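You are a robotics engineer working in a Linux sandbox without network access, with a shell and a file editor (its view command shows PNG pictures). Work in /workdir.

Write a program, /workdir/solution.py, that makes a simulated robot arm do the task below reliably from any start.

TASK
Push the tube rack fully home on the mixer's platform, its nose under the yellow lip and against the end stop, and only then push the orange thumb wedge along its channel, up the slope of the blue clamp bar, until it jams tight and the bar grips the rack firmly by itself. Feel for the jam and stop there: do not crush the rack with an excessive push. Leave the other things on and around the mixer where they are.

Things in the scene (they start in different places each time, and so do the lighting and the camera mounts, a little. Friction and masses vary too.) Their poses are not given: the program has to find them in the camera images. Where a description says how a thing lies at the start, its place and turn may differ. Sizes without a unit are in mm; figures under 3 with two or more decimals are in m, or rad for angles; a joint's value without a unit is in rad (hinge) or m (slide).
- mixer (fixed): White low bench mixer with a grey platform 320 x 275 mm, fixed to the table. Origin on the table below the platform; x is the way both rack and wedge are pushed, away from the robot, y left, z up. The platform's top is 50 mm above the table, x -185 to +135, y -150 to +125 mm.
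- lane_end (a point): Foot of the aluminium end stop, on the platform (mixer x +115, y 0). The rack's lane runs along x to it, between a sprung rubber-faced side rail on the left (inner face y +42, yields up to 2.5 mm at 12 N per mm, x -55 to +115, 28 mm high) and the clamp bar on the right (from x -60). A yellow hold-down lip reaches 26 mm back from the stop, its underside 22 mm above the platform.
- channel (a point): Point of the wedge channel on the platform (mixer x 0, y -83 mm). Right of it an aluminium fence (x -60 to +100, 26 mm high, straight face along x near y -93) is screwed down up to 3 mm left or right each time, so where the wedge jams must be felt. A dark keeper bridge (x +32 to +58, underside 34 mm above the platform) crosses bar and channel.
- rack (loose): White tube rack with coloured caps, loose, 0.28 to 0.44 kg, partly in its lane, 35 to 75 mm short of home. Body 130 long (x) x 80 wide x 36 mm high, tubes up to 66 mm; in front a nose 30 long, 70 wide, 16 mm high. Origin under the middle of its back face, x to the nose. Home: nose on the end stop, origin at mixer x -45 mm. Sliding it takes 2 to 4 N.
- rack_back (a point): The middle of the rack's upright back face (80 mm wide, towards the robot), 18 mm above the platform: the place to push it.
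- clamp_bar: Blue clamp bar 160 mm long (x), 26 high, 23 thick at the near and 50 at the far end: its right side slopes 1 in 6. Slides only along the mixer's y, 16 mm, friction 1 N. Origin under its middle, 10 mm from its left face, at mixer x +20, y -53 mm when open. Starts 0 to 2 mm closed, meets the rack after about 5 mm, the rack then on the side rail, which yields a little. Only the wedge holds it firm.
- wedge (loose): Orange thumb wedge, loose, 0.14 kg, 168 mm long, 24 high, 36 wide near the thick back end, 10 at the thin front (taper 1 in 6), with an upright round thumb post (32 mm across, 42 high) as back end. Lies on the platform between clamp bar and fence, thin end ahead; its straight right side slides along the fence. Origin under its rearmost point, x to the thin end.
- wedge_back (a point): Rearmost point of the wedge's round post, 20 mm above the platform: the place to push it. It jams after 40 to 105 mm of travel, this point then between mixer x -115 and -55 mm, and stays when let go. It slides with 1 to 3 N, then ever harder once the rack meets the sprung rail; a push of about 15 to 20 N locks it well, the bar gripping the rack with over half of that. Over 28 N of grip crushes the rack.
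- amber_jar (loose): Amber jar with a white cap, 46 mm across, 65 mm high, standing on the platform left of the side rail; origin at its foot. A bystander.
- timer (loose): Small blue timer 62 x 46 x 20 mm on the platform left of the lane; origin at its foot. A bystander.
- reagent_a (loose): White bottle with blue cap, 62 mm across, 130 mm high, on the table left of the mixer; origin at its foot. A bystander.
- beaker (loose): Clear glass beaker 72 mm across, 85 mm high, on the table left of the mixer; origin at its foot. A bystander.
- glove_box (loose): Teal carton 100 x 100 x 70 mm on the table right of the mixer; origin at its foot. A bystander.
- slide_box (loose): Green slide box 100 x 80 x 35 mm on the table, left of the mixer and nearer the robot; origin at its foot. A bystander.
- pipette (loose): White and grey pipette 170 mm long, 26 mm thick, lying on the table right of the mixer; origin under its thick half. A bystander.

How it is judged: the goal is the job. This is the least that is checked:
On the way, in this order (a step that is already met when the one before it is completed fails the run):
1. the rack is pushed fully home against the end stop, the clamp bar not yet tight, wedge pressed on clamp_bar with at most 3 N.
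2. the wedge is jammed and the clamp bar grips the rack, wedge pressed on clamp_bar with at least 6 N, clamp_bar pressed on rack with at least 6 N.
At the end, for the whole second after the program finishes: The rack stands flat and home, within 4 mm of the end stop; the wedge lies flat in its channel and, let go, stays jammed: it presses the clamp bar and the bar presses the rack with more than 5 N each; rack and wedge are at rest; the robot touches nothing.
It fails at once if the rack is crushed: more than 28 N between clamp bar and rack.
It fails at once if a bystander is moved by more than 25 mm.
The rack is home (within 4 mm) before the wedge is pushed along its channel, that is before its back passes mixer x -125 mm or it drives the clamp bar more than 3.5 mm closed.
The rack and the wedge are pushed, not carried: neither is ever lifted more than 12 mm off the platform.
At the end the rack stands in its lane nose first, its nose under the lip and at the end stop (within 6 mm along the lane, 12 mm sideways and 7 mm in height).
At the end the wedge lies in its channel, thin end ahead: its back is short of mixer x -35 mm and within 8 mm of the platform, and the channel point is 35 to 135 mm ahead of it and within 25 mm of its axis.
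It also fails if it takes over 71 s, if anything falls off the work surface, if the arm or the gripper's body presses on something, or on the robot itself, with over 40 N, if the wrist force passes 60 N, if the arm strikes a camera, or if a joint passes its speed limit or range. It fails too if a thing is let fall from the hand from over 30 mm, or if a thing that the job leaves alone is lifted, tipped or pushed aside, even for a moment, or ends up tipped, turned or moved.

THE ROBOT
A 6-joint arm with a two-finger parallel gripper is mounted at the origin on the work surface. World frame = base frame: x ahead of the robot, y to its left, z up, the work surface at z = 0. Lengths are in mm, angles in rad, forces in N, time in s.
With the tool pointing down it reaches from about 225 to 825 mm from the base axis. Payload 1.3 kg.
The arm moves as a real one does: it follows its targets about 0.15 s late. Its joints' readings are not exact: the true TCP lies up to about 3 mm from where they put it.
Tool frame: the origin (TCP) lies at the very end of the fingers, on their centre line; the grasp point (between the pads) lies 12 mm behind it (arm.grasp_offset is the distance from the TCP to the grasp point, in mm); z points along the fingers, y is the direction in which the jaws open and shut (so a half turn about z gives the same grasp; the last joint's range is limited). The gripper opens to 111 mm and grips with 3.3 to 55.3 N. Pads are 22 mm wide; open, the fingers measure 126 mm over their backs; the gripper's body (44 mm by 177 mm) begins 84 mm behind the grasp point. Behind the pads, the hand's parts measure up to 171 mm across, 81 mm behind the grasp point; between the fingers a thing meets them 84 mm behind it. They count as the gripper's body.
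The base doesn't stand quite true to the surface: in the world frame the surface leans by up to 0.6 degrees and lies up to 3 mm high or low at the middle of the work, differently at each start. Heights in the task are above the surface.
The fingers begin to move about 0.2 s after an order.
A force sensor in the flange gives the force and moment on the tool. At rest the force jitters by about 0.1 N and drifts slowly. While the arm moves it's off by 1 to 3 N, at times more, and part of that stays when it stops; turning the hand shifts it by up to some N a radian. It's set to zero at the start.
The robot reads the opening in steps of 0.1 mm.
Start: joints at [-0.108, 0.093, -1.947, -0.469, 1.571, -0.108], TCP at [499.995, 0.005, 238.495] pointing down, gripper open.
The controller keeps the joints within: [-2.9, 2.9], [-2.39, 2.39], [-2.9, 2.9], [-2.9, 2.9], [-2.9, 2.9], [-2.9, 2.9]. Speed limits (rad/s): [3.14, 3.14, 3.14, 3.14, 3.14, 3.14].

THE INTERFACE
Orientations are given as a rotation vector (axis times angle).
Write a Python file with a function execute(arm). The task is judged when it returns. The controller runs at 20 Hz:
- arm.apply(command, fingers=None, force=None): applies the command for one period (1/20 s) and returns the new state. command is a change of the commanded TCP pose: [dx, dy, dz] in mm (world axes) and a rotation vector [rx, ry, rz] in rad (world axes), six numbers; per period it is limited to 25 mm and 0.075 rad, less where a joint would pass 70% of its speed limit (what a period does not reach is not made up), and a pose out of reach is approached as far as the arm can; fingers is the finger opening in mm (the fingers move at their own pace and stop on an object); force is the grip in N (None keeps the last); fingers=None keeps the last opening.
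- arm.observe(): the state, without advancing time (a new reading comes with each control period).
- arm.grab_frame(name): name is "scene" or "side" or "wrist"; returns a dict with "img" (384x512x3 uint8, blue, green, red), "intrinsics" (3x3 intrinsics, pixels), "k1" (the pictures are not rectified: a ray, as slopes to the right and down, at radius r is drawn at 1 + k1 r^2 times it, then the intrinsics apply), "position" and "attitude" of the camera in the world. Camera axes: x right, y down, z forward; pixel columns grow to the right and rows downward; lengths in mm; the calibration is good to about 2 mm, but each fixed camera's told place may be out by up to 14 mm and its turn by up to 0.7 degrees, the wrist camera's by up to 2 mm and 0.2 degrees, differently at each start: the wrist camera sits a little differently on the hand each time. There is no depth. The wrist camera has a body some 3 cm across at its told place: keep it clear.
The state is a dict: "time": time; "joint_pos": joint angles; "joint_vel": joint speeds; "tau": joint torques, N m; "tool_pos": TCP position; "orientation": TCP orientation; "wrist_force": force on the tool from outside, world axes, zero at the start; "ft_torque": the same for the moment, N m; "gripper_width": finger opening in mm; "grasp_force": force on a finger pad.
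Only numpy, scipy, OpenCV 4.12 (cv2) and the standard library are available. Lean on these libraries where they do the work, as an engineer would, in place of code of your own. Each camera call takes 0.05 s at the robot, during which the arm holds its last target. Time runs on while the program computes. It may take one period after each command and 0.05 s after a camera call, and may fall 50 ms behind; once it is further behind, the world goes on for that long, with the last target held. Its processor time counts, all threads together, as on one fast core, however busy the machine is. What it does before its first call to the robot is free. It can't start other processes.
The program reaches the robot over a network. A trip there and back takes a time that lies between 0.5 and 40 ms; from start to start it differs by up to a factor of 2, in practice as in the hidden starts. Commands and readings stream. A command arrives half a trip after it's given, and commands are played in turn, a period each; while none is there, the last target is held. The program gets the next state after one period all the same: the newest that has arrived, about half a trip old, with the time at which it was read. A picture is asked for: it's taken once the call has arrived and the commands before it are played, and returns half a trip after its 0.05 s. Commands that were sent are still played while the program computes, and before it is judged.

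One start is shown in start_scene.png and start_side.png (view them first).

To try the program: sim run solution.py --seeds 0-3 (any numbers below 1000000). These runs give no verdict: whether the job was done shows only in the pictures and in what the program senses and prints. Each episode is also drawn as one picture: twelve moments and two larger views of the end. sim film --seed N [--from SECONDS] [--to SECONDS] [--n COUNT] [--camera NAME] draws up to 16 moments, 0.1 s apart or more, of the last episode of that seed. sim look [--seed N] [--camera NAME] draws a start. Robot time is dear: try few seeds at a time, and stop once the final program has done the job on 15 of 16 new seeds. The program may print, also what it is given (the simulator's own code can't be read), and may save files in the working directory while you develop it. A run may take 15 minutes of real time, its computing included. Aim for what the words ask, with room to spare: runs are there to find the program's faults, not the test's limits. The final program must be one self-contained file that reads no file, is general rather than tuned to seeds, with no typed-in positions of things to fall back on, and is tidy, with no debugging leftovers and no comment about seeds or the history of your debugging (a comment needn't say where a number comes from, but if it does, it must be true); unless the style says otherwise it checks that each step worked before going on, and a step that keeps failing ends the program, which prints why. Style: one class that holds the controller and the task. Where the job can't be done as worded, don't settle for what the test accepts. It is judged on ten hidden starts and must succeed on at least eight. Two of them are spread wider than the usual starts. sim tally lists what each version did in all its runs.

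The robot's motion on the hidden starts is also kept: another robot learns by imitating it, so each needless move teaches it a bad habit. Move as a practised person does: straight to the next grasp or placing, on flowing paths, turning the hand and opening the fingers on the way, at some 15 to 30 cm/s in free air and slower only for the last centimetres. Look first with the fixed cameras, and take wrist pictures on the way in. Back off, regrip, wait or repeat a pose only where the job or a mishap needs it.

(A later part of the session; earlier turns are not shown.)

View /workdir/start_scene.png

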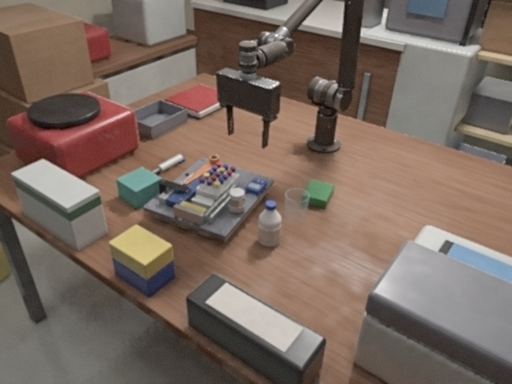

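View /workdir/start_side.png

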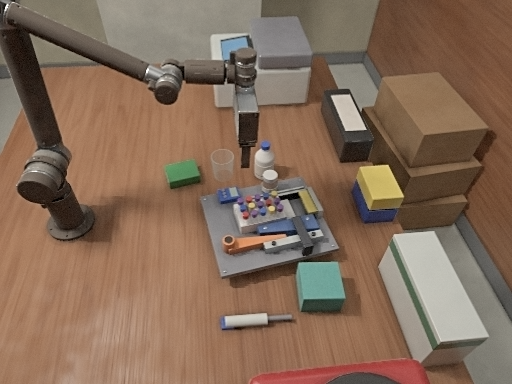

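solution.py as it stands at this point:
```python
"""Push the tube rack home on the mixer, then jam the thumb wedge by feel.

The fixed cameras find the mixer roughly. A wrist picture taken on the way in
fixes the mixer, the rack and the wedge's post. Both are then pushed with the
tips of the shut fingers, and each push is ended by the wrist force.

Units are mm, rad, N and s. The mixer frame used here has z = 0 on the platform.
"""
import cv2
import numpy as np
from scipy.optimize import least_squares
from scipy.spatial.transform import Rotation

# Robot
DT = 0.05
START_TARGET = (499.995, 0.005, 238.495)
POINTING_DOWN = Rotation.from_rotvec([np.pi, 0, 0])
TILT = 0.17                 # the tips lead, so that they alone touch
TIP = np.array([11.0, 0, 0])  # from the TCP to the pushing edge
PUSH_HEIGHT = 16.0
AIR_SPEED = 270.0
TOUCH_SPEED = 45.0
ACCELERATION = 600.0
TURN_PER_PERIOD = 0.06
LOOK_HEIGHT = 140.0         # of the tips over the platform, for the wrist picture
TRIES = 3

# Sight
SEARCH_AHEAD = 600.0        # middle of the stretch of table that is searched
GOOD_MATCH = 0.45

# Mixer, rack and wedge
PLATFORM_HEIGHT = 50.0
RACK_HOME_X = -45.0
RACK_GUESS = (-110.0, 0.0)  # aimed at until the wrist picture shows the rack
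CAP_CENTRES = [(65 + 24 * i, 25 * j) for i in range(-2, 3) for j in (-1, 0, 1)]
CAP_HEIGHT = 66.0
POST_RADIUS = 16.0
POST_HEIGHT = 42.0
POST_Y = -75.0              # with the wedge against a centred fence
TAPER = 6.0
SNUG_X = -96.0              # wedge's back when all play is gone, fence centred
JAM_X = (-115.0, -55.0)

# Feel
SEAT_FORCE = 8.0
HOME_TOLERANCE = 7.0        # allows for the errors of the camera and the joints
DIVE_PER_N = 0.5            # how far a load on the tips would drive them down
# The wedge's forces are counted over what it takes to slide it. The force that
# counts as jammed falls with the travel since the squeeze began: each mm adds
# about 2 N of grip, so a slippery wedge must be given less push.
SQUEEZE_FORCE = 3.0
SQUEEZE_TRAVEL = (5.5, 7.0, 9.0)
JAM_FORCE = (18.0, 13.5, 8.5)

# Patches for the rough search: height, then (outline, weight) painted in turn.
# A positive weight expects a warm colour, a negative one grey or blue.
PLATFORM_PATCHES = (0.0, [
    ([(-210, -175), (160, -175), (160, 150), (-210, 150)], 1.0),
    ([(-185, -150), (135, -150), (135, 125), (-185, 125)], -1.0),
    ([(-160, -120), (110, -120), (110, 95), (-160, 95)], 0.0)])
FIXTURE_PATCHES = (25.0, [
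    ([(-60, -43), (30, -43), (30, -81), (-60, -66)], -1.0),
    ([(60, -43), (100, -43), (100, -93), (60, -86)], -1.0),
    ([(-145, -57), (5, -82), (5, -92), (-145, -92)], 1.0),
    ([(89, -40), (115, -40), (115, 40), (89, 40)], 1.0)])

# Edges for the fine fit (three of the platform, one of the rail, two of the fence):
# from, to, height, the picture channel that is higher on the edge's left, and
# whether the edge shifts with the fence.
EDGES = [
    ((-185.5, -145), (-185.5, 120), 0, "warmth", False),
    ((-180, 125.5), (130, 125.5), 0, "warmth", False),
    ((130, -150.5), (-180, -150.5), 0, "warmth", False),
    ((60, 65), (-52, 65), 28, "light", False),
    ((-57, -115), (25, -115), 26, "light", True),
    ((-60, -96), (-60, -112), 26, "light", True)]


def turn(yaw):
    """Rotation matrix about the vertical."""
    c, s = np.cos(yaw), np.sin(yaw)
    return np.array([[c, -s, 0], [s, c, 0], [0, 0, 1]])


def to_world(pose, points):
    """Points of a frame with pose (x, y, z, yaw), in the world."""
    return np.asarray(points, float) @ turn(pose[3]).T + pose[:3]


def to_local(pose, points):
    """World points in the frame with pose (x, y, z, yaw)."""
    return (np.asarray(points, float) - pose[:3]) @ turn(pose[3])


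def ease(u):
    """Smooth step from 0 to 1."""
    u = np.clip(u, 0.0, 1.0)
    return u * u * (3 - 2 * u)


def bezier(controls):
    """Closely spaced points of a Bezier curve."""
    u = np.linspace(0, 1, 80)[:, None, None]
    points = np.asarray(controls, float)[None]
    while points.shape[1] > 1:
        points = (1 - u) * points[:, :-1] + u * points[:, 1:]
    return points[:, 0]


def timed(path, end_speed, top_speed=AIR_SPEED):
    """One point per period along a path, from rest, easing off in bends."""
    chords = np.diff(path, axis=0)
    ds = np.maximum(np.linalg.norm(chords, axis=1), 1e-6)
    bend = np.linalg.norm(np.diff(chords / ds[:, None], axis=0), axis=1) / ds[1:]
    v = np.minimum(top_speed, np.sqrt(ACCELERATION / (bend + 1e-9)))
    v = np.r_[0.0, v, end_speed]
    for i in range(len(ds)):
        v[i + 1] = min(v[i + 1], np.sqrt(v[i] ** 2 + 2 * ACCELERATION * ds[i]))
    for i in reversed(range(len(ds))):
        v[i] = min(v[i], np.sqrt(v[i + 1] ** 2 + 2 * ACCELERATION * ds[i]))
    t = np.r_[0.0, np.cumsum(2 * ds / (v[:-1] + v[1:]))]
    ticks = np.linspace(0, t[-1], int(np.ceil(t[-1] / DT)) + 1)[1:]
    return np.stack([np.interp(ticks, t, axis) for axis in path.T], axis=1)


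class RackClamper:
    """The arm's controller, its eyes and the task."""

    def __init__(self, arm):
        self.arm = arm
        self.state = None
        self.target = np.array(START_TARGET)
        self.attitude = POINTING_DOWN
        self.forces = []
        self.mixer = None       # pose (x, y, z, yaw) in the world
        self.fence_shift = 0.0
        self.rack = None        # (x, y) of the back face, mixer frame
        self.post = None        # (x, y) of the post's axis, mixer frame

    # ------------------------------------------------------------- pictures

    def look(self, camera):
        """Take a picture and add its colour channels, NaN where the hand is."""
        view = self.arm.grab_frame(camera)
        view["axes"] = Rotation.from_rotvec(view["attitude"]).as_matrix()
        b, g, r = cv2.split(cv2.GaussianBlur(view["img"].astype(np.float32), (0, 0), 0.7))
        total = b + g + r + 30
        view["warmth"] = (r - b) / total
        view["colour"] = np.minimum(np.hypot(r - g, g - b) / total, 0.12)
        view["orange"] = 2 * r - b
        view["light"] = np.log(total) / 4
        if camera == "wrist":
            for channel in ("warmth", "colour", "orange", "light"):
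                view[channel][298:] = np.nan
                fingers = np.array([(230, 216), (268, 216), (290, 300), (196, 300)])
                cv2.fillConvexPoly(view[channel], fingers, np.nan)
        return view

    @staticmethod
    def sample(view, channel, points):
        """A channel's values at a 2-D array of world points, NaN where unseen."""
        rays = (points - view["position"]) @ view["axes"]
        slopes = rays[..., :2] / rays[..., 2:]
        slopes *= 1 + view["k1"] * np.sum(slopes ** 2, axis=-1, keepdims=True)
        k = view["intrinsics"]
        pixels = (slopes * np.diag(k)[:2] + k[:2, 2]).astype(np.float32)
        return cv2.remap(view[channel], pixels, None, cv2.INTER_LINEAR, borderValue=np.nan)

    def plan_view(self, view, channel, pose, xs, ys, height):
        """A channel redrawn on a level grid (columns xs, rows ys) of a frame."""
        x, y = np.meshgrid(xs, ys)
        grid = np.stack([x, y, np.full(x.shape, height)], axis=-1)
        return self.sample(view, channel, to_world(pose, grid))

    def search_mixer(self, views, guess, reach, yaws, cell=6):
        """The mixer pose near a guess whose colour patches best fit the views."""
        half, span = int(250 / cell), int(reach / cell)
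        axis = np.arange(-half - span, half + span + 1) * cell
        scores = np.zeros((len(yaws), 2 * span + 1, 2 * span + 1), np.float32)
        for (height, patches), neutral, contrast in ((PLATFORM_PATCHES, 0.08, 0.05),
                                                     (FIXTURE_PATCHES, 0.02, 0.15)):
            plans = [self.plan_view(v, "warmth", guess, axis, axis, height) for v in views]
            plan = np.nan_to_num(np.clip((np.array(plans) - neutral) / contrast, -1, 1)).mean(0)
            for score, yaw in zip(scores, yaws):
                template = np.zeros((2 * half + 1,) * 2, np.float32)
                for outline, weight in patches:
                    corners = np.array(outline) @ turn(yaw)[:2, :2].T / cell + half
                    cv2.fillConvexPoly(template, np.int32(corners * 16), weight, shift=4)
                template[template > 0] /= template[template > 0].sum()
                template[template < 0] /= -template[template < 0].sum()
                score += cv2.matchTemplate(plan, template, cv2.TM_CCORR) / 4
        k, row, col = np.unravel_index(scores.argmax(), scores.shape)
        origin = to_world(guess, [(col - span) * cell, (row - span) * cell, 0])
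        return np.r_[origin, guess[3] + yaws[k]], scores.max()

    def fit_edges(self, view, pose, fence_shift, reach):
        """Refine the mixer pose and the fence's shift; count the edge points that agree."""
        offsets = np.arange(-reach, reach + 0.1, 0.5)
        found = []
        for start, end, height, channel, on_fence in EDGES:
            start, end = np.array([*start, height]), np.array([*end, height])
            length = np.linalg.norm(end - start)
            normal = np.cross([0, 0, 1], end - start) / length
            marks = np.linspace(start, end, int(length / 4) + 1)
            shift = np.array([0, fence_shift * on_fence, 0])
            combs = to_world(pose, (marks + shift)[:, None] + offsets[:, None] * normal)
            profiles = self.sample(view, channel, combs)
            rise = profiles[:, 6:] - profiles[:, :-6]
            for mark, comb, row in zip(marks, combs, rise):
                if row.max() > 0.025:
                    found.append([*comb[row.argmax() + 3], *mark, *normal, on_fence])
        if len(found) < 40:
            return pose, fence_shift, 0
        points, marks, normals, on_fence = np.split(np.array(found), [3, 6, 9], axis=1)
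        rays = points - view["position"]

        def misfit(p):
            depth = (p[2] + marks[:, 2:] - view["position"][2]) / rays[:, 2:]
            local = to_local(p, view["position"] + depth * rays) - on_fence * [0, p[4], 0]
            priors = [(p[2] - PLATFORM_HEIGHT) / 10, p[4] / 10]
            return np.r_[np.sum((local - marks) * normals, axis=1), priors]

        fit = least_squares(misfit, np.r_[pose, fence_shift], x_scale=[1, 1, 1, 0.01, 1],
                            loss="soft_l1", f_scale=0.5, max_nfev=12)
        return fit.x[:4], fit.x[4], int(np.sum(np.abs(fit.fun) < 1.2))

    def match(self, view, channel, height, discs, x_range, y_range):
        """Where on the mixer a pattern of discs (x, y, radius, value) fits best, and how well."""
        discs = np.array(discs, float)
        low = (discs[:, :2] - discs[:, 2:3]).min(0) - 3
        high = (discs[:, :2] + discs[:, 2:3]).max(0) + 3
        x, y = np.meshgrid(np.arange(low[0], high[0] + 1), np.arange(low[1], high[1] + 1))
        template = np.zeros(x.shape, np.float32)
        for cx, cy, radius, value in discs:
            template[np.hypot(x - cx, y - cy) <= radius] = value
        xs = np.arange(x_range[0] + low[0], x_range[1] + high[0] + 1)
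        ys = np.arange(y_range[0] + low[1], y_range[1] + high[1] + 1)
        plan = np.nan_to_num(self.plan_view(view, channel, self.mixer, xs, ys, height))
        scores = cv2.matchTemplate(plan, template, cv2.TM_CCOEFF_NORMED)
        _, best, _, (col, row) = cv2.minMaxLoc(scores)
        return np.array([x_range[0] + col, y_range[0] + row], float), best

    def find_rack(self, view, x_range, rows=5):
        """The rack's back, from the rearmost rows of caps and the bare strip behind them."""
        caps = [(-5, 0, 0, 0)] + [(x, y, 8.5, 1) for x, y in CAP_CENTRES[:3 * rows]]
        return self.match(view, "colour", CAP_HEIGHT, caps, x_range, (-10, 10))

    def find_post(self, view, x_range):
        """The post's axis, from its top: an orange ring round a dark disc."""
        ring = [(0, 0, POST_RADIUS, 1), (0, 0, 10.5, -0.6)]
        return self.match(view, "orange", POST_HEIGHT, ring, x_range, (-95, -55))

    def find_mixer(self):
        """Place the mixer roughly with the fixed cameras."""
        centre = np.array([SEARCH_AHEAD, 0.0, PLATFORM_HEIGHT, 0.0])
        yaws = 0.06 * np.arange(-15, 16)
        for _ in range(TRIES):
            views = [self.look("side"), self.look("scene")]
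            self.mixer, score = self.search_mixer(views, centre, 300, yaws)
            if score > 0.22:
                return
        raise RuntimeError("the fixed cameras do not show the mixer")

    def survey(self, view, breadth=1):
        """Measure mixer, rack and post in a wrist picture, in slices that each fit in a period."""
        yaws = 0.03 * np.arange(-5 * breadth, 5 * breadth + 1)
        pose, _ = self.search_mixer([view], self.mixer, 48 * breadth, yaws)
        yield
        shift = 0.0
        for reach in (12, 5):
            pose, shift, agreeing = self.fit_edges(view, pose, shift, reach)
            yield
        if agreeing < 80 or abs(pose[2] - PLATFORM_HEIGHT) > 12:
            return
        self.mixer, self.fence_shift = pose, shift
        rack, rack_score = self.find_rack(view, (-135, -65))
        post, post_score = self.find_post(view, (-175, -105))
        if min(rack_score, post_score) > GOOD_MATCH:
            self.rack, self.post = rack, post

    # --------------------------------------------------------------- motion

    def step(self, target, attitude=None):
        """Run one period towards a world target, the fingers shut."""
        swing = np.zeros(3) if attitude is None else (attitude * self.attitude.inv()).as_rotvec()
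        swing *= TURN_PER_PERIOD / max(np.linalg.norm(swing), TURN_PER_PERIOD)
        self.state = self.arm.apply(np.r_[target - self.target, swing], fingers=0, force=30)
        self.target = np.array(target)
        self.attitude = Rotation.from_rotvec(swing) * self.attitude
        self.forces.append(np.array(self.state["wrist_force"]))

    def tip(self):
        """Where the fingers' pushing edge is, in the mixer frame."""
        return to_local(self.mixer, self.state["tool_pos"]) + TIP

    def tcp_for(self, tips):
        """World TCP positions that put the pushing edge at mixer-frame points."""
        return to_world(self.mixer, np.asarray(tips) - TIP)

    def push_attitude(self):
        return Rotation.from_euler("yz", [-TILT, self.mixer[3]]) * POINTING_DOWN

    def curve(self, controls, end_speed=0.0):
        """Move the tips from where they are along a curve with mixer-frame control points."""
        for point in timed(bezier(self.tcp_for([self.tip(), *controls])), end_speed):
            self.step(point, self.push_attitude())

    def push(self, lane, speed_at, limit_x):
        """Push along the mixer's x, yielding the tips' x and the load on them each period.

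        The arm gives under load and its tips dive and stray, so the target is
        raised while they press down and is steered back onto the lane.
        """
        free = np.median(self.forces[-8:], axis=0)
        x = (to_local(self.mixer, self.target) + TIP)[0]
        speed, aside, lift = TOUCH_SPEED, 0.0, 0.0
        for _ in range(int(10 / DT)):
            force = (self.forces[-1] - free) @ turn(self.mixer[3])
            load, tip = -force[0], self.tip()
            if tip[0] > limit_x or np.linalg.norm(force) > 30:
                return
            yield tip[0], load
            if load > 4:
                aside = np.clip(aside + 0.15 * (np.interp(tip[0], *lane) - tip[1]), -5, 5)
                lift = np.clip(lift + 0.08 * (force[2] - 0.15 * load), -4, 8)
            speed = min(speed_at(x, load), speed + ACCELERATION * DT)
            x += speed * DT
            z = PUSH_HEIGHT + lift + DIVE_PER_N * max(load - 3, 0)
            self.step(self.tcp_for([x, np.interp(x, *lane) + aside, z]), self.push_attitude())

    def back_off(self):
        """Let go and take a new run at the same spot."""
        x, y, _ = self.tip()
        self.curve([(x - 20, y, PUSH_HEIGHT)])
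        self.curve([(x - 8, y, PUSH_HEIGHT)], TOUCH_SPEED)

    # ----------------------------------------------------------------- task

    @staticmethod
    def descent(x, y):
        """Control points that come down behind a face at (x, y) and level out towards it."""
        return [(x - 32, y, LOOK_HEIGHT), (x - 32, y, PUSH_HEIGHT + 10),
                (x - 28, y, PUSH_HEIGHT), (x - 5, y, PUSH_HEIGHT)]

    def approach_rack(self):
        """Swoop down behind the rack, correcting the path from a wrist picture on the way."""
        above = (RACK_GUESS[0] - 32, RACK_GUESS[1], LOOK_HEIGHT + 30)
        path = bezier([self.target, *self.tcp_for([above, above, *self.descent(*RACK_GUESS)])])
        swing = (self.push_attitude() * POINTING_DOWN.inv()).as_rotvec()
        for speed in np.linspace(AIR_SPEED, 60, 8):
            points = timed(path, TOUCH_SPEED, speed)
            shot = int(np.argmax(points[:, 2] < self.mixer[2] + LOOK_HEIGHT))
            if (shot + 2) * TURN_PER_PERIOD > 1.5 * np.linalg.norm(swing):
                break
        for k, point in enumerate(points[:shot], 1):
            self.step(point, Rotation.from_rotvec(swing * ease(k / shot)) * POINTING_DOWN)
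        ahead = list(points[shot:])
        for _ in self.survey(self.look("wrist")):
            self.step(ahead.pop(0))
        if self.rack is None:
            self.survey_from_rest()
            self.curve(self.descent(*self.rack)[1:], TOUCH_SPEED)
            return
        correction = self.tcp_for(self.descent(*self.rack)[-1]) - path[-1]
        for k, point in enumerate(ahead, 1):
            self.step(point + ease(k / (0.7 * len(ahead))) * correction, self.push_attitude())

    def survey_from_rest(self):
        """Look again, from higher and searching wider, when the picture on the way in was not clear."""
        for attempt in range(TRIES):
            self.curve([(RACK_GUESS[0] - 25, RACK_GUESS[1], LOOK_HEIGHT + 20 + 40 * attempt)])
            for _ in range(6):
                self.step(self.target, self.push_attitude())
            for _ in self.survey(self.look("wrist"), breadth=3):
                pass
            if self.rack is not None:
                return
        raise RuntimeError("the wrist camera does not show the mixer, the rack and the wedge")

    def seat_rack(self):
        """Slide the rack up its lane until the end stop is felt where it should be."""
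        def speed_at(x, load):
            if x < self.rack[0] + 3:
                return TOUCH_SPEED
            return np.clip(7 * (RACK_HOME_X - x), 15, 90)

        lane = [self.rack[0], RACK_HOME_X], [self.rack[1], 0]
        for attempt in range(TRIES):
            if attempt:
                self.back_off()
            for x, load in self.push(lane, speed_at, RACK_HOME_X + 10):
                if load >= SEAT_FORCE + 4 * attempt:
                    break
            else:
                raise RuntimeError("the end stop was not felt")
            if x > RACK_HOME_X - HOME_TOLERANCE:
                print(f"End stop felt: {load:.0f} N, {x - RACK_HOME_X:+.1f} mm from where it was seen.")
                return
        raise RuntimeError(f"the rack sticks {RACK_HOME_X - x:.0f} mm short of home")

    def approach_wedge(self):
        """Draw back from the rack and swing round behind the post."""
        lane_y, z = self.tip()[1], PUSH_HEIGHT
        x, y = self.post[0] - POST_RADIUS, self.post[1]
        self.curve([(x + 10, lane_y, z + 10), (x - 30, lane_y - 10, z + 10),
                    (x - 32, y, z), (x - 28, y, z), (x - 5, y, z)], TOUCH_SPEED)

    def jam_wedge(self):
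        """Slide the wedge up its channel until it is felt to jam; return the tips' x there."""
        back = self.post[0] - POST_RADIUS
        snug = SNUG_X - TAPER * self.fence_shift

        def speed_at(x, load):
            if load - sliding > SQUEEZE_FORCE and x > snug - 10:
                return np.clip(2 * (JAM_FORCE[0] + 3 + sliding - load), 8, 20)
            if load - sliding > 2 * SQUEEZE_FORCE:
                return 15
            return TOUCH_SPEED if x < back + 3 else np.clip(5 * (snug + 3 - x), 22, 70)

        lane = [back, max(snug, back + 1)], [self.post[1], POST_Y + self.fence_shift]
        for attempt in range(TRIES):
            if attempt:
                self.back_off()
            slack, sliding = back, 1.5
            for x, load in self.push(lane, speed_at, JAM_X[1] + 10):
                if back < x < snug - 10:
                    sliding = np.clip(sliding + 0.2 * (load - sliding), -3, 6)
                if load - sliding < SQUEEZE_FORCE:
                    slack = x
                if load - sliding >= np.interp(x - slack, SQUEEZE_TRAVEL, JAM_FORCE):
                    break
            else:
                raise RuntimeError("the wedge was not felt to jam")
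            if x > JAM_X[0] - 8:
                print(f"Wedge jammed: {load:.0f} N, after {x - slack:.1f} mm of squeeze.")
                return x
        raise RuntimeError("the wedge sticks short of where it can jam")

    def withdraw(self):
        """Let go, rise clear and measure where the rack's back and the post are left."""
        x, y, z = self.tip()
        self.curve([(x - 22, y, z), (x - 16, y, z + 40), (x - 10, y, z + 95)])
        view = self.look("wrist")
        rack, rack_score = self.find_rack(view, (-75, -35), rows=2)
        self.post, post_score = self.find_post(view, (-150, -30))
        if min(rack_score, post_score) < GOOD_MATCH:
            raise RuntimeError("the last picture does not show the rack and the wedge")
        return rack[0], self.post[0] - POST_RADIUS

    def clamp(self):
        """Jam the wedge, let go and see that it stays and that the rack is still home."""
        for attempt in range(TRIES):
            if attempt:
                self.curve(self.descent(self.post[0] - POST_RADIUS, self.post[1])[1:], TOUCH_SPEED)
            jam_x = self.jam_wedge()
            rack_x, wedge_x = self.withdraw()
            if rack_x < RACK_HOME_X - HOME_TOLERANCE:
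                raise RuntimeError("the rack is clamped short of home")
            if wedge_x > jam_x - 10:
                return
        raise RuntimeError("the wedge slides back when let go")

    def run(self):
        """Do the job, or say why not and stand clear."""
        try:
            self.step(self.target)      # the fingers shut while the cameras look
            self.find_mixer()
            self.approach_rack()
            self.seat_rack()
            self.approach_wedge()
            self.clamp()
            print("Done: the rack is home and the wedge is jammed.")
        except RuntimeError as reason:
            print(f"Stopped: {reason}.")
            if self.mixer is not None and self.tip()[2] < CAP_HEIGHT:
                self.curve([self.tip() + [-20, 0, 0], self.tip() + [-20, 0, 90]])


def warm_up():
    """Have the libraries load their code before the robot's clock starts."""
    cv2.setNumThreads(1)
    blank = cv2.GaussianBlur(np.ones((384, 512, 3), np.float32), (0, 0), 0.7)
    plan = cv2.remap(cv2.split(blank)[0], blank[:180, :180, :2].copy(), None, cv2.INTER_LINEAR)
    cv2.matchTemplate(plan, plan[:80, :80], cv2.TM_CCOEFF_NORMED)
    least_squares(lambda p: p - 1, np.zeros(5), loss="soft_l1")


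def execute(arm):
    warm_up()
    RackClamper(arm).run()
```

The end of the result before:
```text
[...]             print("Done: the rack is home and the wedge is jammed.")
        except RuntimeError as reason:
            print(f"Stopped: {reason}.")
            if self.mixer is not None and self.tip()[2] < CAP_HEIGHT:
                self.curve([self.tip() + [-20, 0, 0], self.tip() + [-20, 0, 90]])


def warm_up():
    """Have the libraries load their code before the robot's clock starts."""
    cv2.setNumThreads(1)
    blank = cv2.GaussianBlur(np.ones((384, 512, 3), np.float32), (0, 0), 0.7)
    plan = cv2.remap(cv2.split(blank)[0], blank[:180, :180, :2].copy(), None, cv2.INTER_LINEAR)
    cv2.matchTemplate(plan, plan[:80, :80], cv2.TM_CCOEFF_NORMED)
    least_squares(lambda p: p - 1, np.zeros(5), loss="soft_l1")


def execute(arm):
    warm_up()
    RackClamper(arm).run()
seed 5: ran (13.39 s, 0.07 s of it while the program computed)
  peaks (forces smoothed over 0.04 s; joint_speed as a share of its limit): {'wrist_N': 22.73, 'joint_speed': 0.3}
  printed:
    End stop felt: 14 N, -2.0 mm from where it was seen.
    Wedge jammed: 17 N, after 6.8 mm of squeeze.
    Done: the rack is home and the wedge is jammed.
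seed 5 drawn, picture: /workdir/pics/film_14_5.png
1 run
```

```bash
cd /workdir; sed -i 's/^JAM_FORCE = (18.0, 13.5, 8.5)/JAM_FORCE = (18.0, 13.5, 12.0)/; s/^SQUEEZE_TRAVEL = (5.5, 7.0, 9.0)/SQUEEZE_TRAVEL = (5.5, 7.0, 8.0)/' solution.py; sed -i 's/"""Look again, from higher and searching wider, when the picture on the way in was not clear."""/"""Look again, higher and wider, when the picture on the way in was not clear."""/' solution.py; sim run solution.py --seeds 2000-2007
```

```text
seed 2000: ran (9.38 s, 0.24 s of it while the program computed)
  peaks (forces smoothed over 0.04 s; joint_speed as a share of its limit): {'wrist_N': 18.27, 'joint_speed': 0.27}
  printed:
    End stop felt: 10 N, -0.6 mm from where it was seen.
    Wedge jammed: 17 N, after 6.6 mm of squeeze.
    Done: the rack is home and the wedge is jammed.
seed 2001: ran (9.28 s, 0.24 s of it while the program computed)
  peaks (forces smoothed over 0.04 s; joint_speed as a share of its limit): {'wrist_N': 20.62, 'joint_speed': 0.28}
  printed:
    End stop felt: 10 N, +0.5 mm from where it was seen.
    Wedge jammed: 19 N, after 5.9 mm of squeeze.
    Done: the rack is home and the wedge is jammed.
seed 2002: ran (9.64 s, 0.54 s of it while the program computed)
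  peaks (forces smoothed over 0.04 s; joint_speed as a share of its limit): {'wrist_N': 17.04, 'joint_speed': 0.28}
  printed:
    End stop felt: 9 N, -0.1 mm from where it was seen.
    Wedge jammed: 16 N, after 6.8 mm of squeeze.
    Done: the rack is home and the wedge is jammed.
seed 2003: ran (9.56 s, 0.35 s of it while the program computed)
  peaks (forces smoothed over 0.04 s; joint_speed as a share of its limit): {'wrist_N': 19.59, 'joint_speed': 0.32}
  printed:
    End stop felt: 11 N, -0.3 mm from where it was seen.
    Wedge jammed: 17 N, after 6.5 mm of squeeze.
    Done: the rack is home and the wedge is jammed.
seed 2004: ran (9.06 s, 0.17 s of it while the program computed)
  peaks (forces smoothed over 0.04 s; joint_speed as a share of its limit): {'wrist_N': 16.09, 'joint_speed': 0.32}
  printed:
    End stop felt: 8 N, -1.0 mm from where it was seen.
    Wedge jammed: 16 N, after 6.9 mm of squeeze.
    Done: the rack is home and the wedge is jammed.
seed 2005: ran (9.01 s, 0.3 s of it while the program computed)
  peaks (forces smoothed over 0.04 s; joint_speed as a share of its limit): {'wrist_N': 19.75, 'joint_speed': 0.33}
  printed:
    End stop felt: 9 N, -1.9 mm from where it was seen.
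    Wedge jammed: 18 N, after 6.3 mm of squeeze.
    Done: the rack is home and the wedge is jammed.
seed 2006: ran (8.07 s, 0.06 s of it while the program computed)
  peaks (forces smoothed over 0.04 s; joint_speed as a share of its limit): {'wrist_N': 19.47, 'joint_speed': 0.29}
  printed:
    End stop felt: 11 N, +0.0 mm from where it was seen.
    Wedge jammed: 17 N, after 6.5 mm of squeeze.
    Done: the rack is home and the wedge is jammed.
seed 2007: ran (8.67 s, 0.21 s of it while the program computed)
  peaks (forces smoothed over 0.04 s; joint_speed as a share of its limit): {'wrist_N': 17.68, 'joint_speed': 0.28}
  printed:
    End stop felt: 11 N, -0.1 mm from where it was seen.
    Wedge jammed: 16 N, after 7.0 mm of squeeze.
    Done: the rack is home and the wedge is jammed.
seed 2000 drawn, picture: /workdir/pics/film_22_2000.png
seed 2001 drawn, picture: /workdir/pics/film_22_2001.png
seed 2002 drawn, picture: /workdir/pics/film_22_2002.png
seed 2003 drawn, picture: /workdir/pics/film_22_2003.png
seed 2004 drawn, picture: /workdir/pics/film_22_2004.png
seed 2005 drawn, picture: /workdir/pics/film_22_2005.png
seed 2006 drawn, picture: /workdir/pics/film_22_2006.png
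seed 2007 drawn, picture: /workdir/pics/film_22_2007.png
8 run
```

```bash
cd /workdir; python3 -c "
import cv2,numpy as np
I=[cv2.imread(f'pics/film_22_{s}.png')[675:] for s in range(2000,2008)]
cv2.imwrite('m.png',cv2.resize(np.vstack([np.hstack(I[i:i+2]) for i in range(0,8,2)]),None,fx=.8,fy=.8,interpolation=cv2.INTER_AREA))"; sim film --seed 2001 --from 0.5 --to 8.2 --n 16 --camera wrist
```

View /workdir/m.png

```text
picture: /workdir/pics/part_0_2001.png
```

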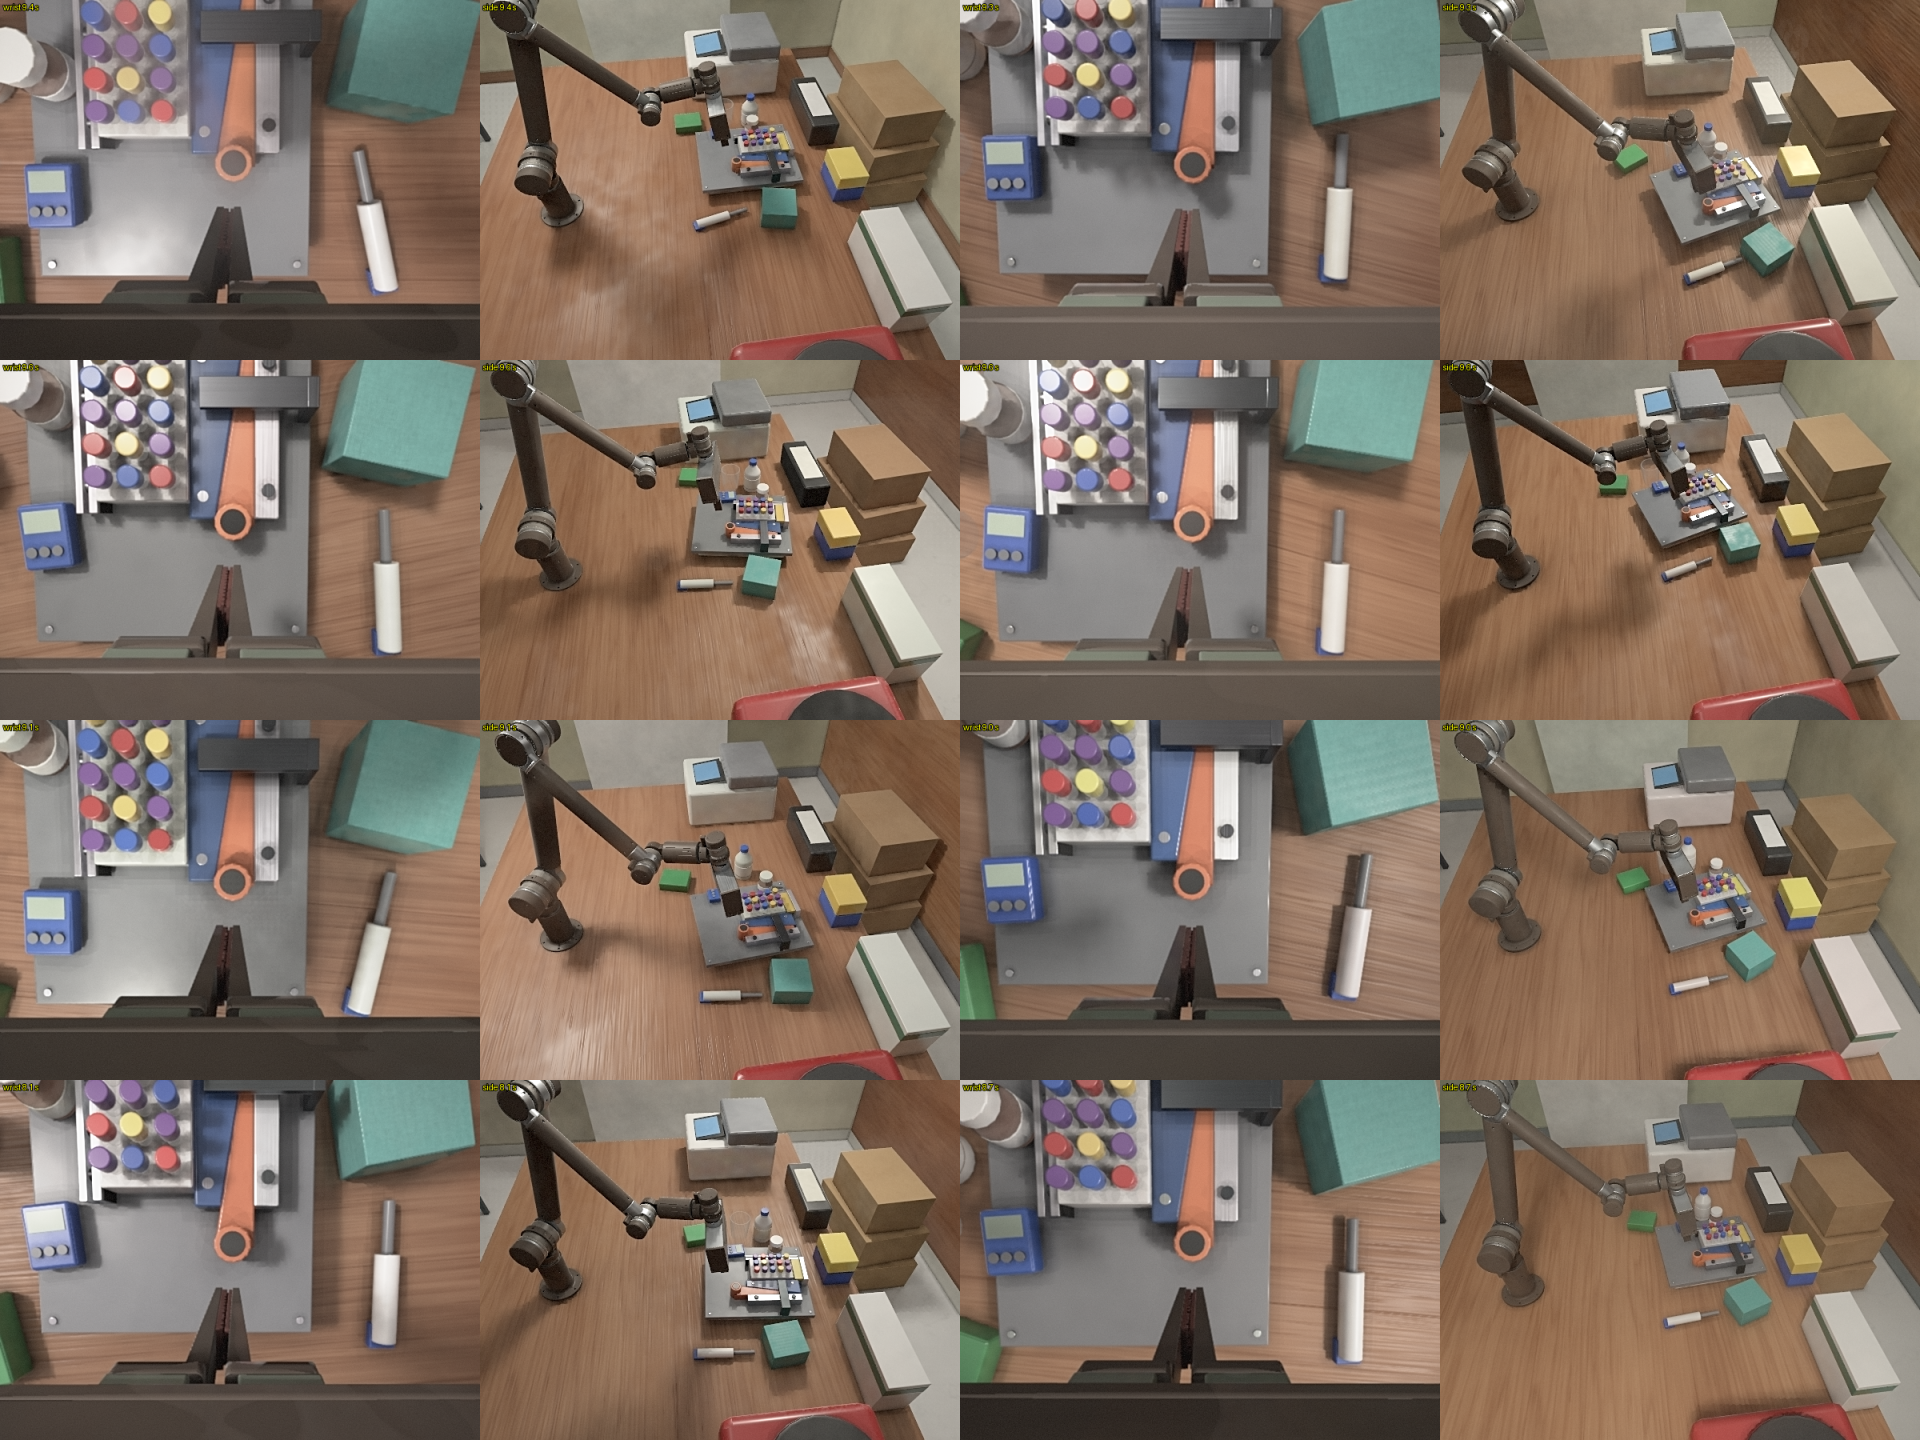

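View /workdir/pics/part_0_2001.png

```bash
cd /workdir; sim run solution.py --seeds 2008-2015 | grep -v printed; python3 -c "
import cv2,numpy as np,glob
I=[cv2.imread(glob.glob(f'pics/film_*_{s}.png')[0])[675:] for s in range(2008,2016)]
cv2.imwrite('m.png',cv2.resize(np.vstack([np.hstack(I[i:i+2]) for i in range(0,8,2)]),None,fx=.8,fy=.8,interpolation=cv2.INTER_AREA))"; sim tally
```

View /workdir/m.png

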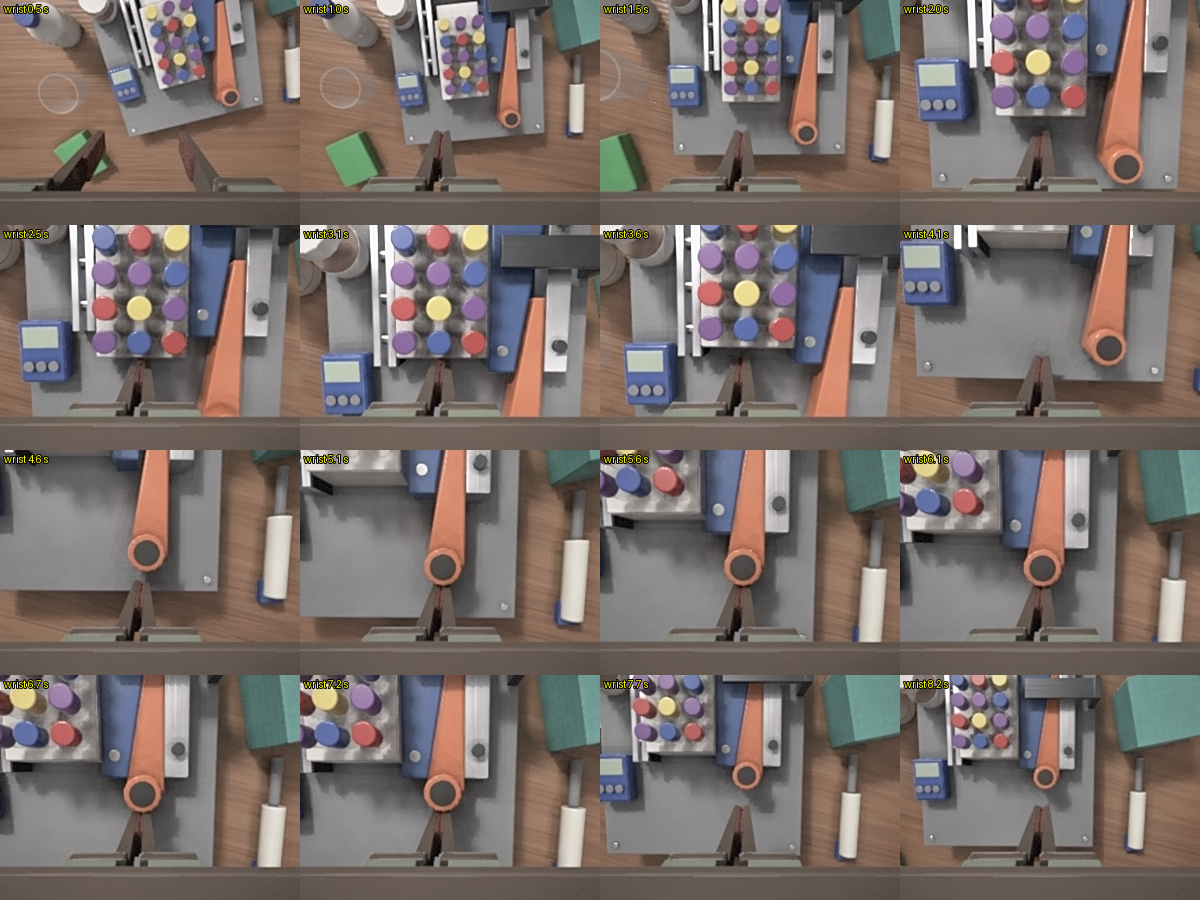

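```text
seed 2008: ran (8.55 s, 0.14 s of it while the program computed)
  peaks (forces smoothed over 0.04 s; joint_speed as a share of its limit): {'wrist_N': 16.43, 'joint_speed': 0.33}
    End stop felt: 9 N, +1.0 mm from where it was seen.
    Wedge jammed: 15 N, after 7.3 mm of squeeze.
    Done: the rack is home and the wedge is jammed.
seed 2009: ran (8.97 s, 0.2 s of it while the program computed)
  peaks (forces smoothed over 0.04 s; joint_speed as a share of its limit): {'wrist_N': 16.99, 'joint_speed': 0.32}
    End stop felt: 8 N, +2.0 mm from where it was seen.
    Wedge jammed: 15 N, after 6.9 mm of squeeze.
    Done: the rack is home and the wedge is jammed.
seed 2010: ran (8.99 s, 0.27 s of it while the program computed)
  peaks (forces smoothed over 0.04 s; joint_speed as a share of its limit): {'wrist_N': 16.96, 'joint_speed': 0.32}
    End stop felt: 10 N, +0.0 mm from where it was seen.
    Wedge jammed: 16 N, after 6.8 mm of squeeze.
    Done: the rack is home and the wedge is jammed.
seed 2011: ran (8.98 s, 0.19 s of it while the program computed)
  peaks (forces smoothed over 0.04 s; joint_speed as a share of its limit): {'wrist_N': 18.4, 'joint_speed': 0.34}
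    End stop felt: 9 N, -1.2 mm from where it was seen.
    Wedge jammed: 17 N, after 6.8 mm of squeeze.
    Done: the rack is home and the wedge is jammed.
seed 2012: ran (8.61 s)
  peaks (forces smoothed over 0.04 s; joint_speed as a share of its limit): {'wrist_N': 17.04, 'joint_speed': 0.35}
    End stop felt: 8 N, +0.6 mm from where it was seen.
    Wedge jammed: 16 N, after 6.9 mm of squeeze.
    Done: the rack is home and the wedge is jammed.
seed 2013: ran (8.48 s)
  peaks (forces smoothed over 0.04 s; joint_speed as a share of its limit): {'wrist_N': 17.29, 'joint_speed': 0.38}
    End stop felt: 9 N, -2.2 mm from where it was seen.
    Wedge jammed: 16 N, after 7.0 mm of squeeze.
    Done: the rack is home and the wedge is jammed.
seed 2014: ran (7.79 s)
  peaks (forces smoothed over 0.04 s; joint_speed as a share of its limit): {'wrist_N': 17.38, 'joint_speed': 0.37}
    End stop felt: 8 N, -0.8 mm from where it was seen.
    Wedge jammed: 15 N, after 6.9 mm of squeeze.
    Done: the rack is home and the wedge is jammed.
seed 2015: ran (8.84 s, 0.12 s of it while the program computed)
  peaks (forces smoothed over 0.04 s; joint_speed as a share of its limit): {'wrist_N': 16.03, 'joint_speed': 0.33}
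    End stop felt: 9 N, +0.5 mm from where it was seen.
    Wedge jammed: 15 N, after 7.2 mm of squeeze.
    Done: the rack is home and the wedge is jammed.
seed 2008 drawn, picture: /workdir/pics/film_30_2008.png
seed 2009 drawn, picture: /workdir/pics/film_30_2009.png
seed 2010 drawn, picture: /workdir/pics/film_30_2010.png
seed 2011 drawn, picture: /workdir/pics/film_30_2011.png
seed 2012 drawn, picture: /workdir/pics/film_30_2012.png
seed 2013 drawn, picture: /workdir/pics/film_30_2013.png
seed 2014 drawn, picture: /workdir/pics/film_30_2014.png
seed 2015 drawn, picture: /workdir/pics/film_30_2015.png
8 run
version 1, cap.py: 1 runs, on seeds 0; peak wrist force 1 N, highest fall 0 mm, largest shift of a thing to be left alone 0 mm
version 2, dev.py: 1 runs, on seeds 0; peak wrist force 19 N, highest fall 0 mm, largest shift of a thing to be left alone 0 mm
version 3, dev.py: 2 runs, on seeds 1-2; peak wrist force 20 N, highest fall 0 mm, largest shift of a thing to be left alone 0 mm
version 4, dev.py: 2 runs, on seeds 3-4; peak wrist force 21 N, highest fall 0 mm, largest shift of a thing to be left alone 0 mm
version 5, dev.py: 2 runs, on seeds 3-4; peak wrist force 19 N, highest fall 0 mm, largest shift of a thing to be left alone 0 mm
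version 6, dev.py: 5 runs, on seeds 112-114,119,126; peak wrist force 20 N, highest fall 0 mm, largest shift of a thing to be left alone 0 mm
version 7, rec.py: 1 runs, on seeds 5; peak wrist force 23 N, highest fall 0 mm, largest shift of a thing to be left alone 0 mm
version 8, solution.py as it stands: 16 runs, on seeds 2000-2015; peak wrist force 21 N, highest fall 0 mm, largest shift of a thing to be left alone 0 mm
```

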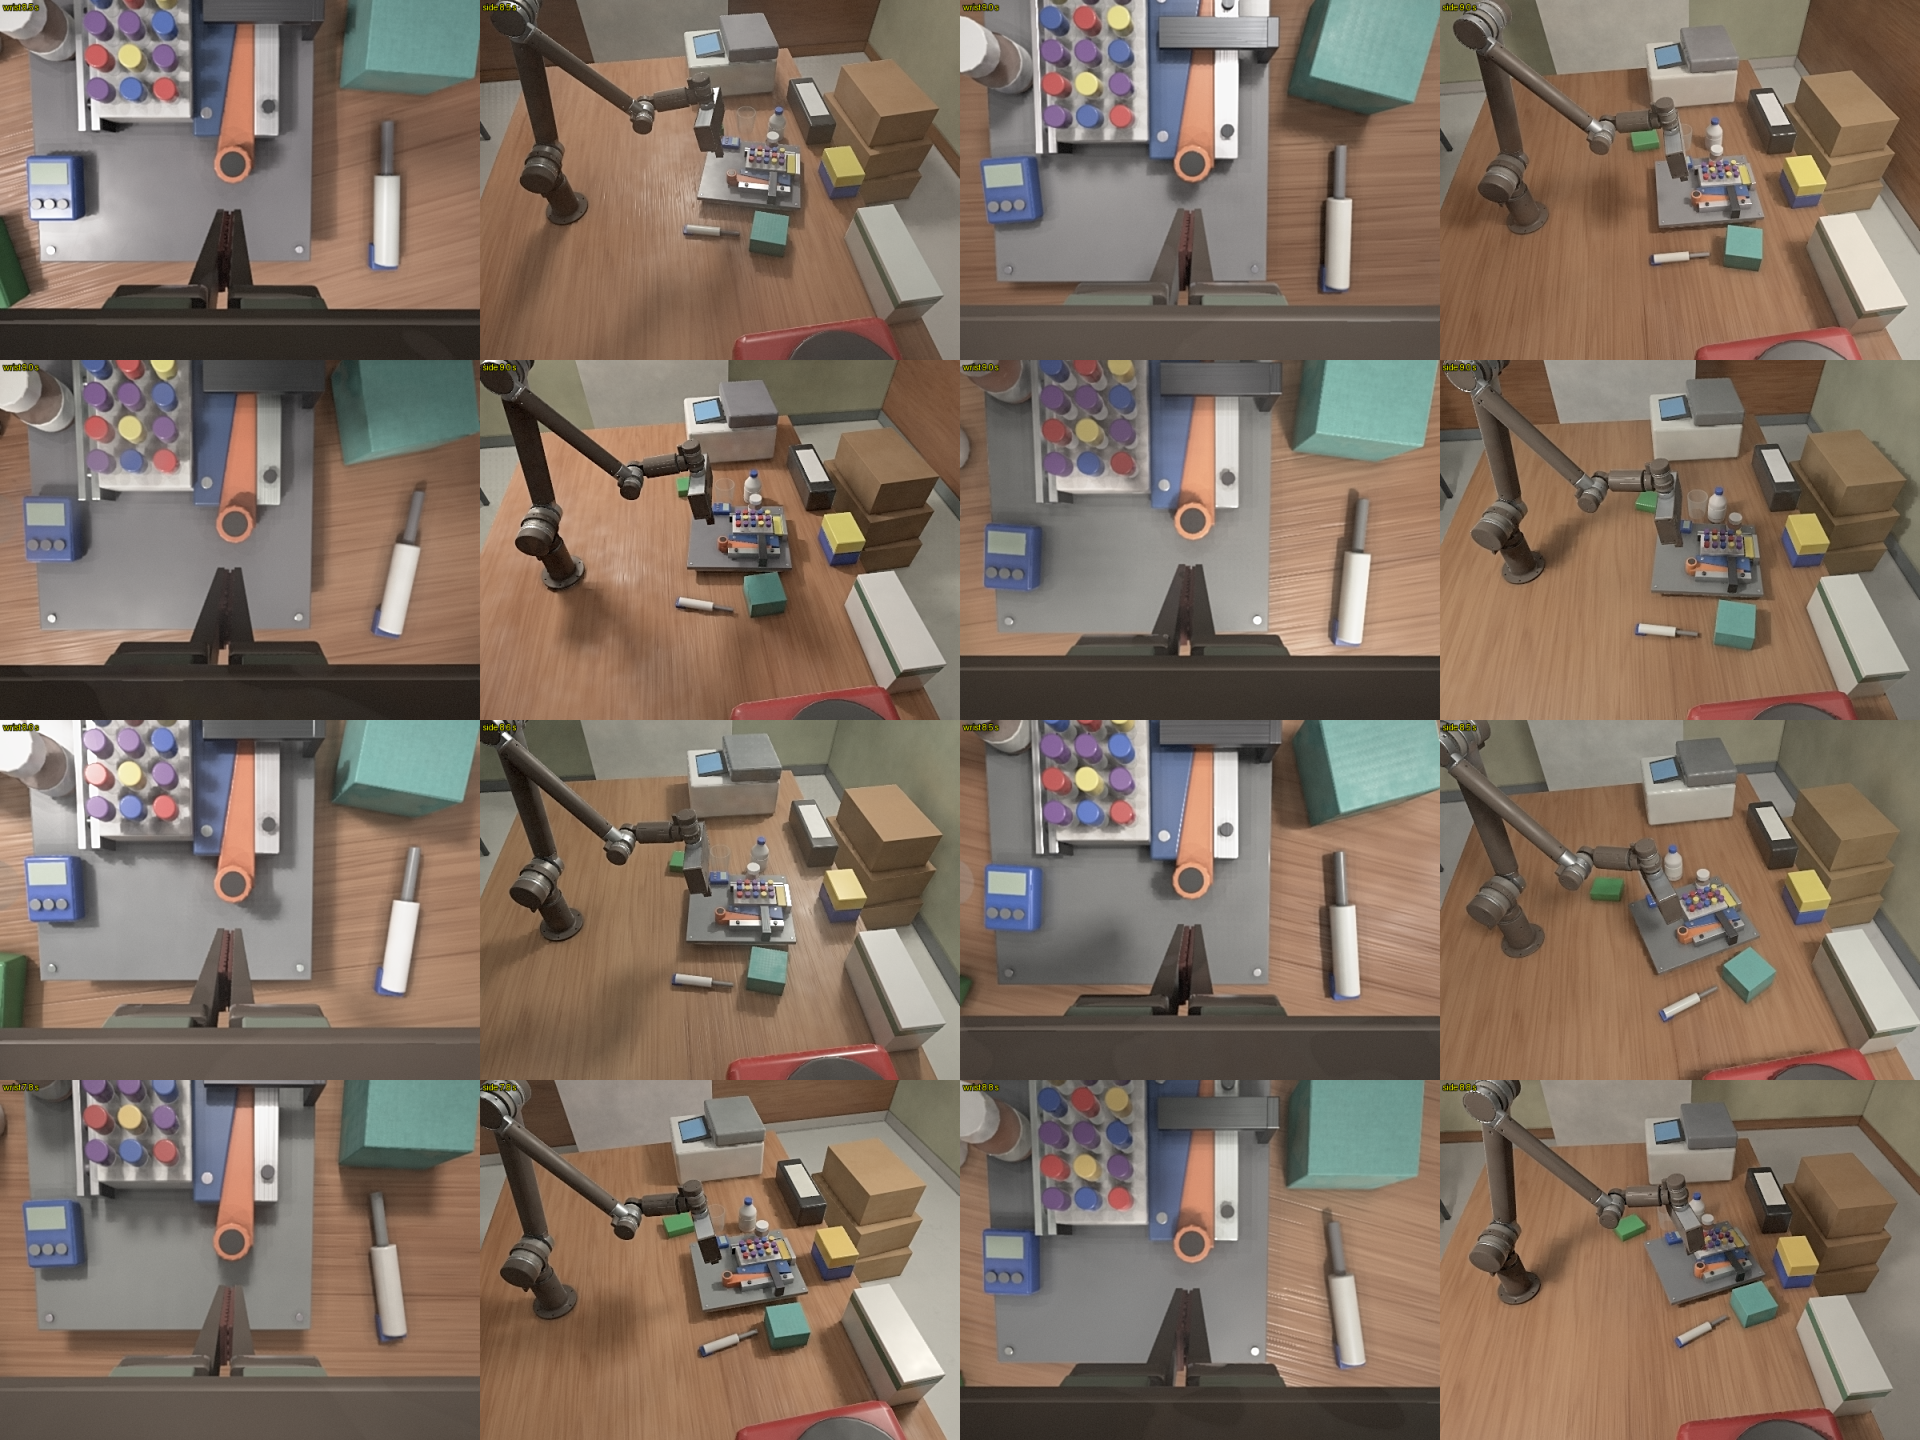

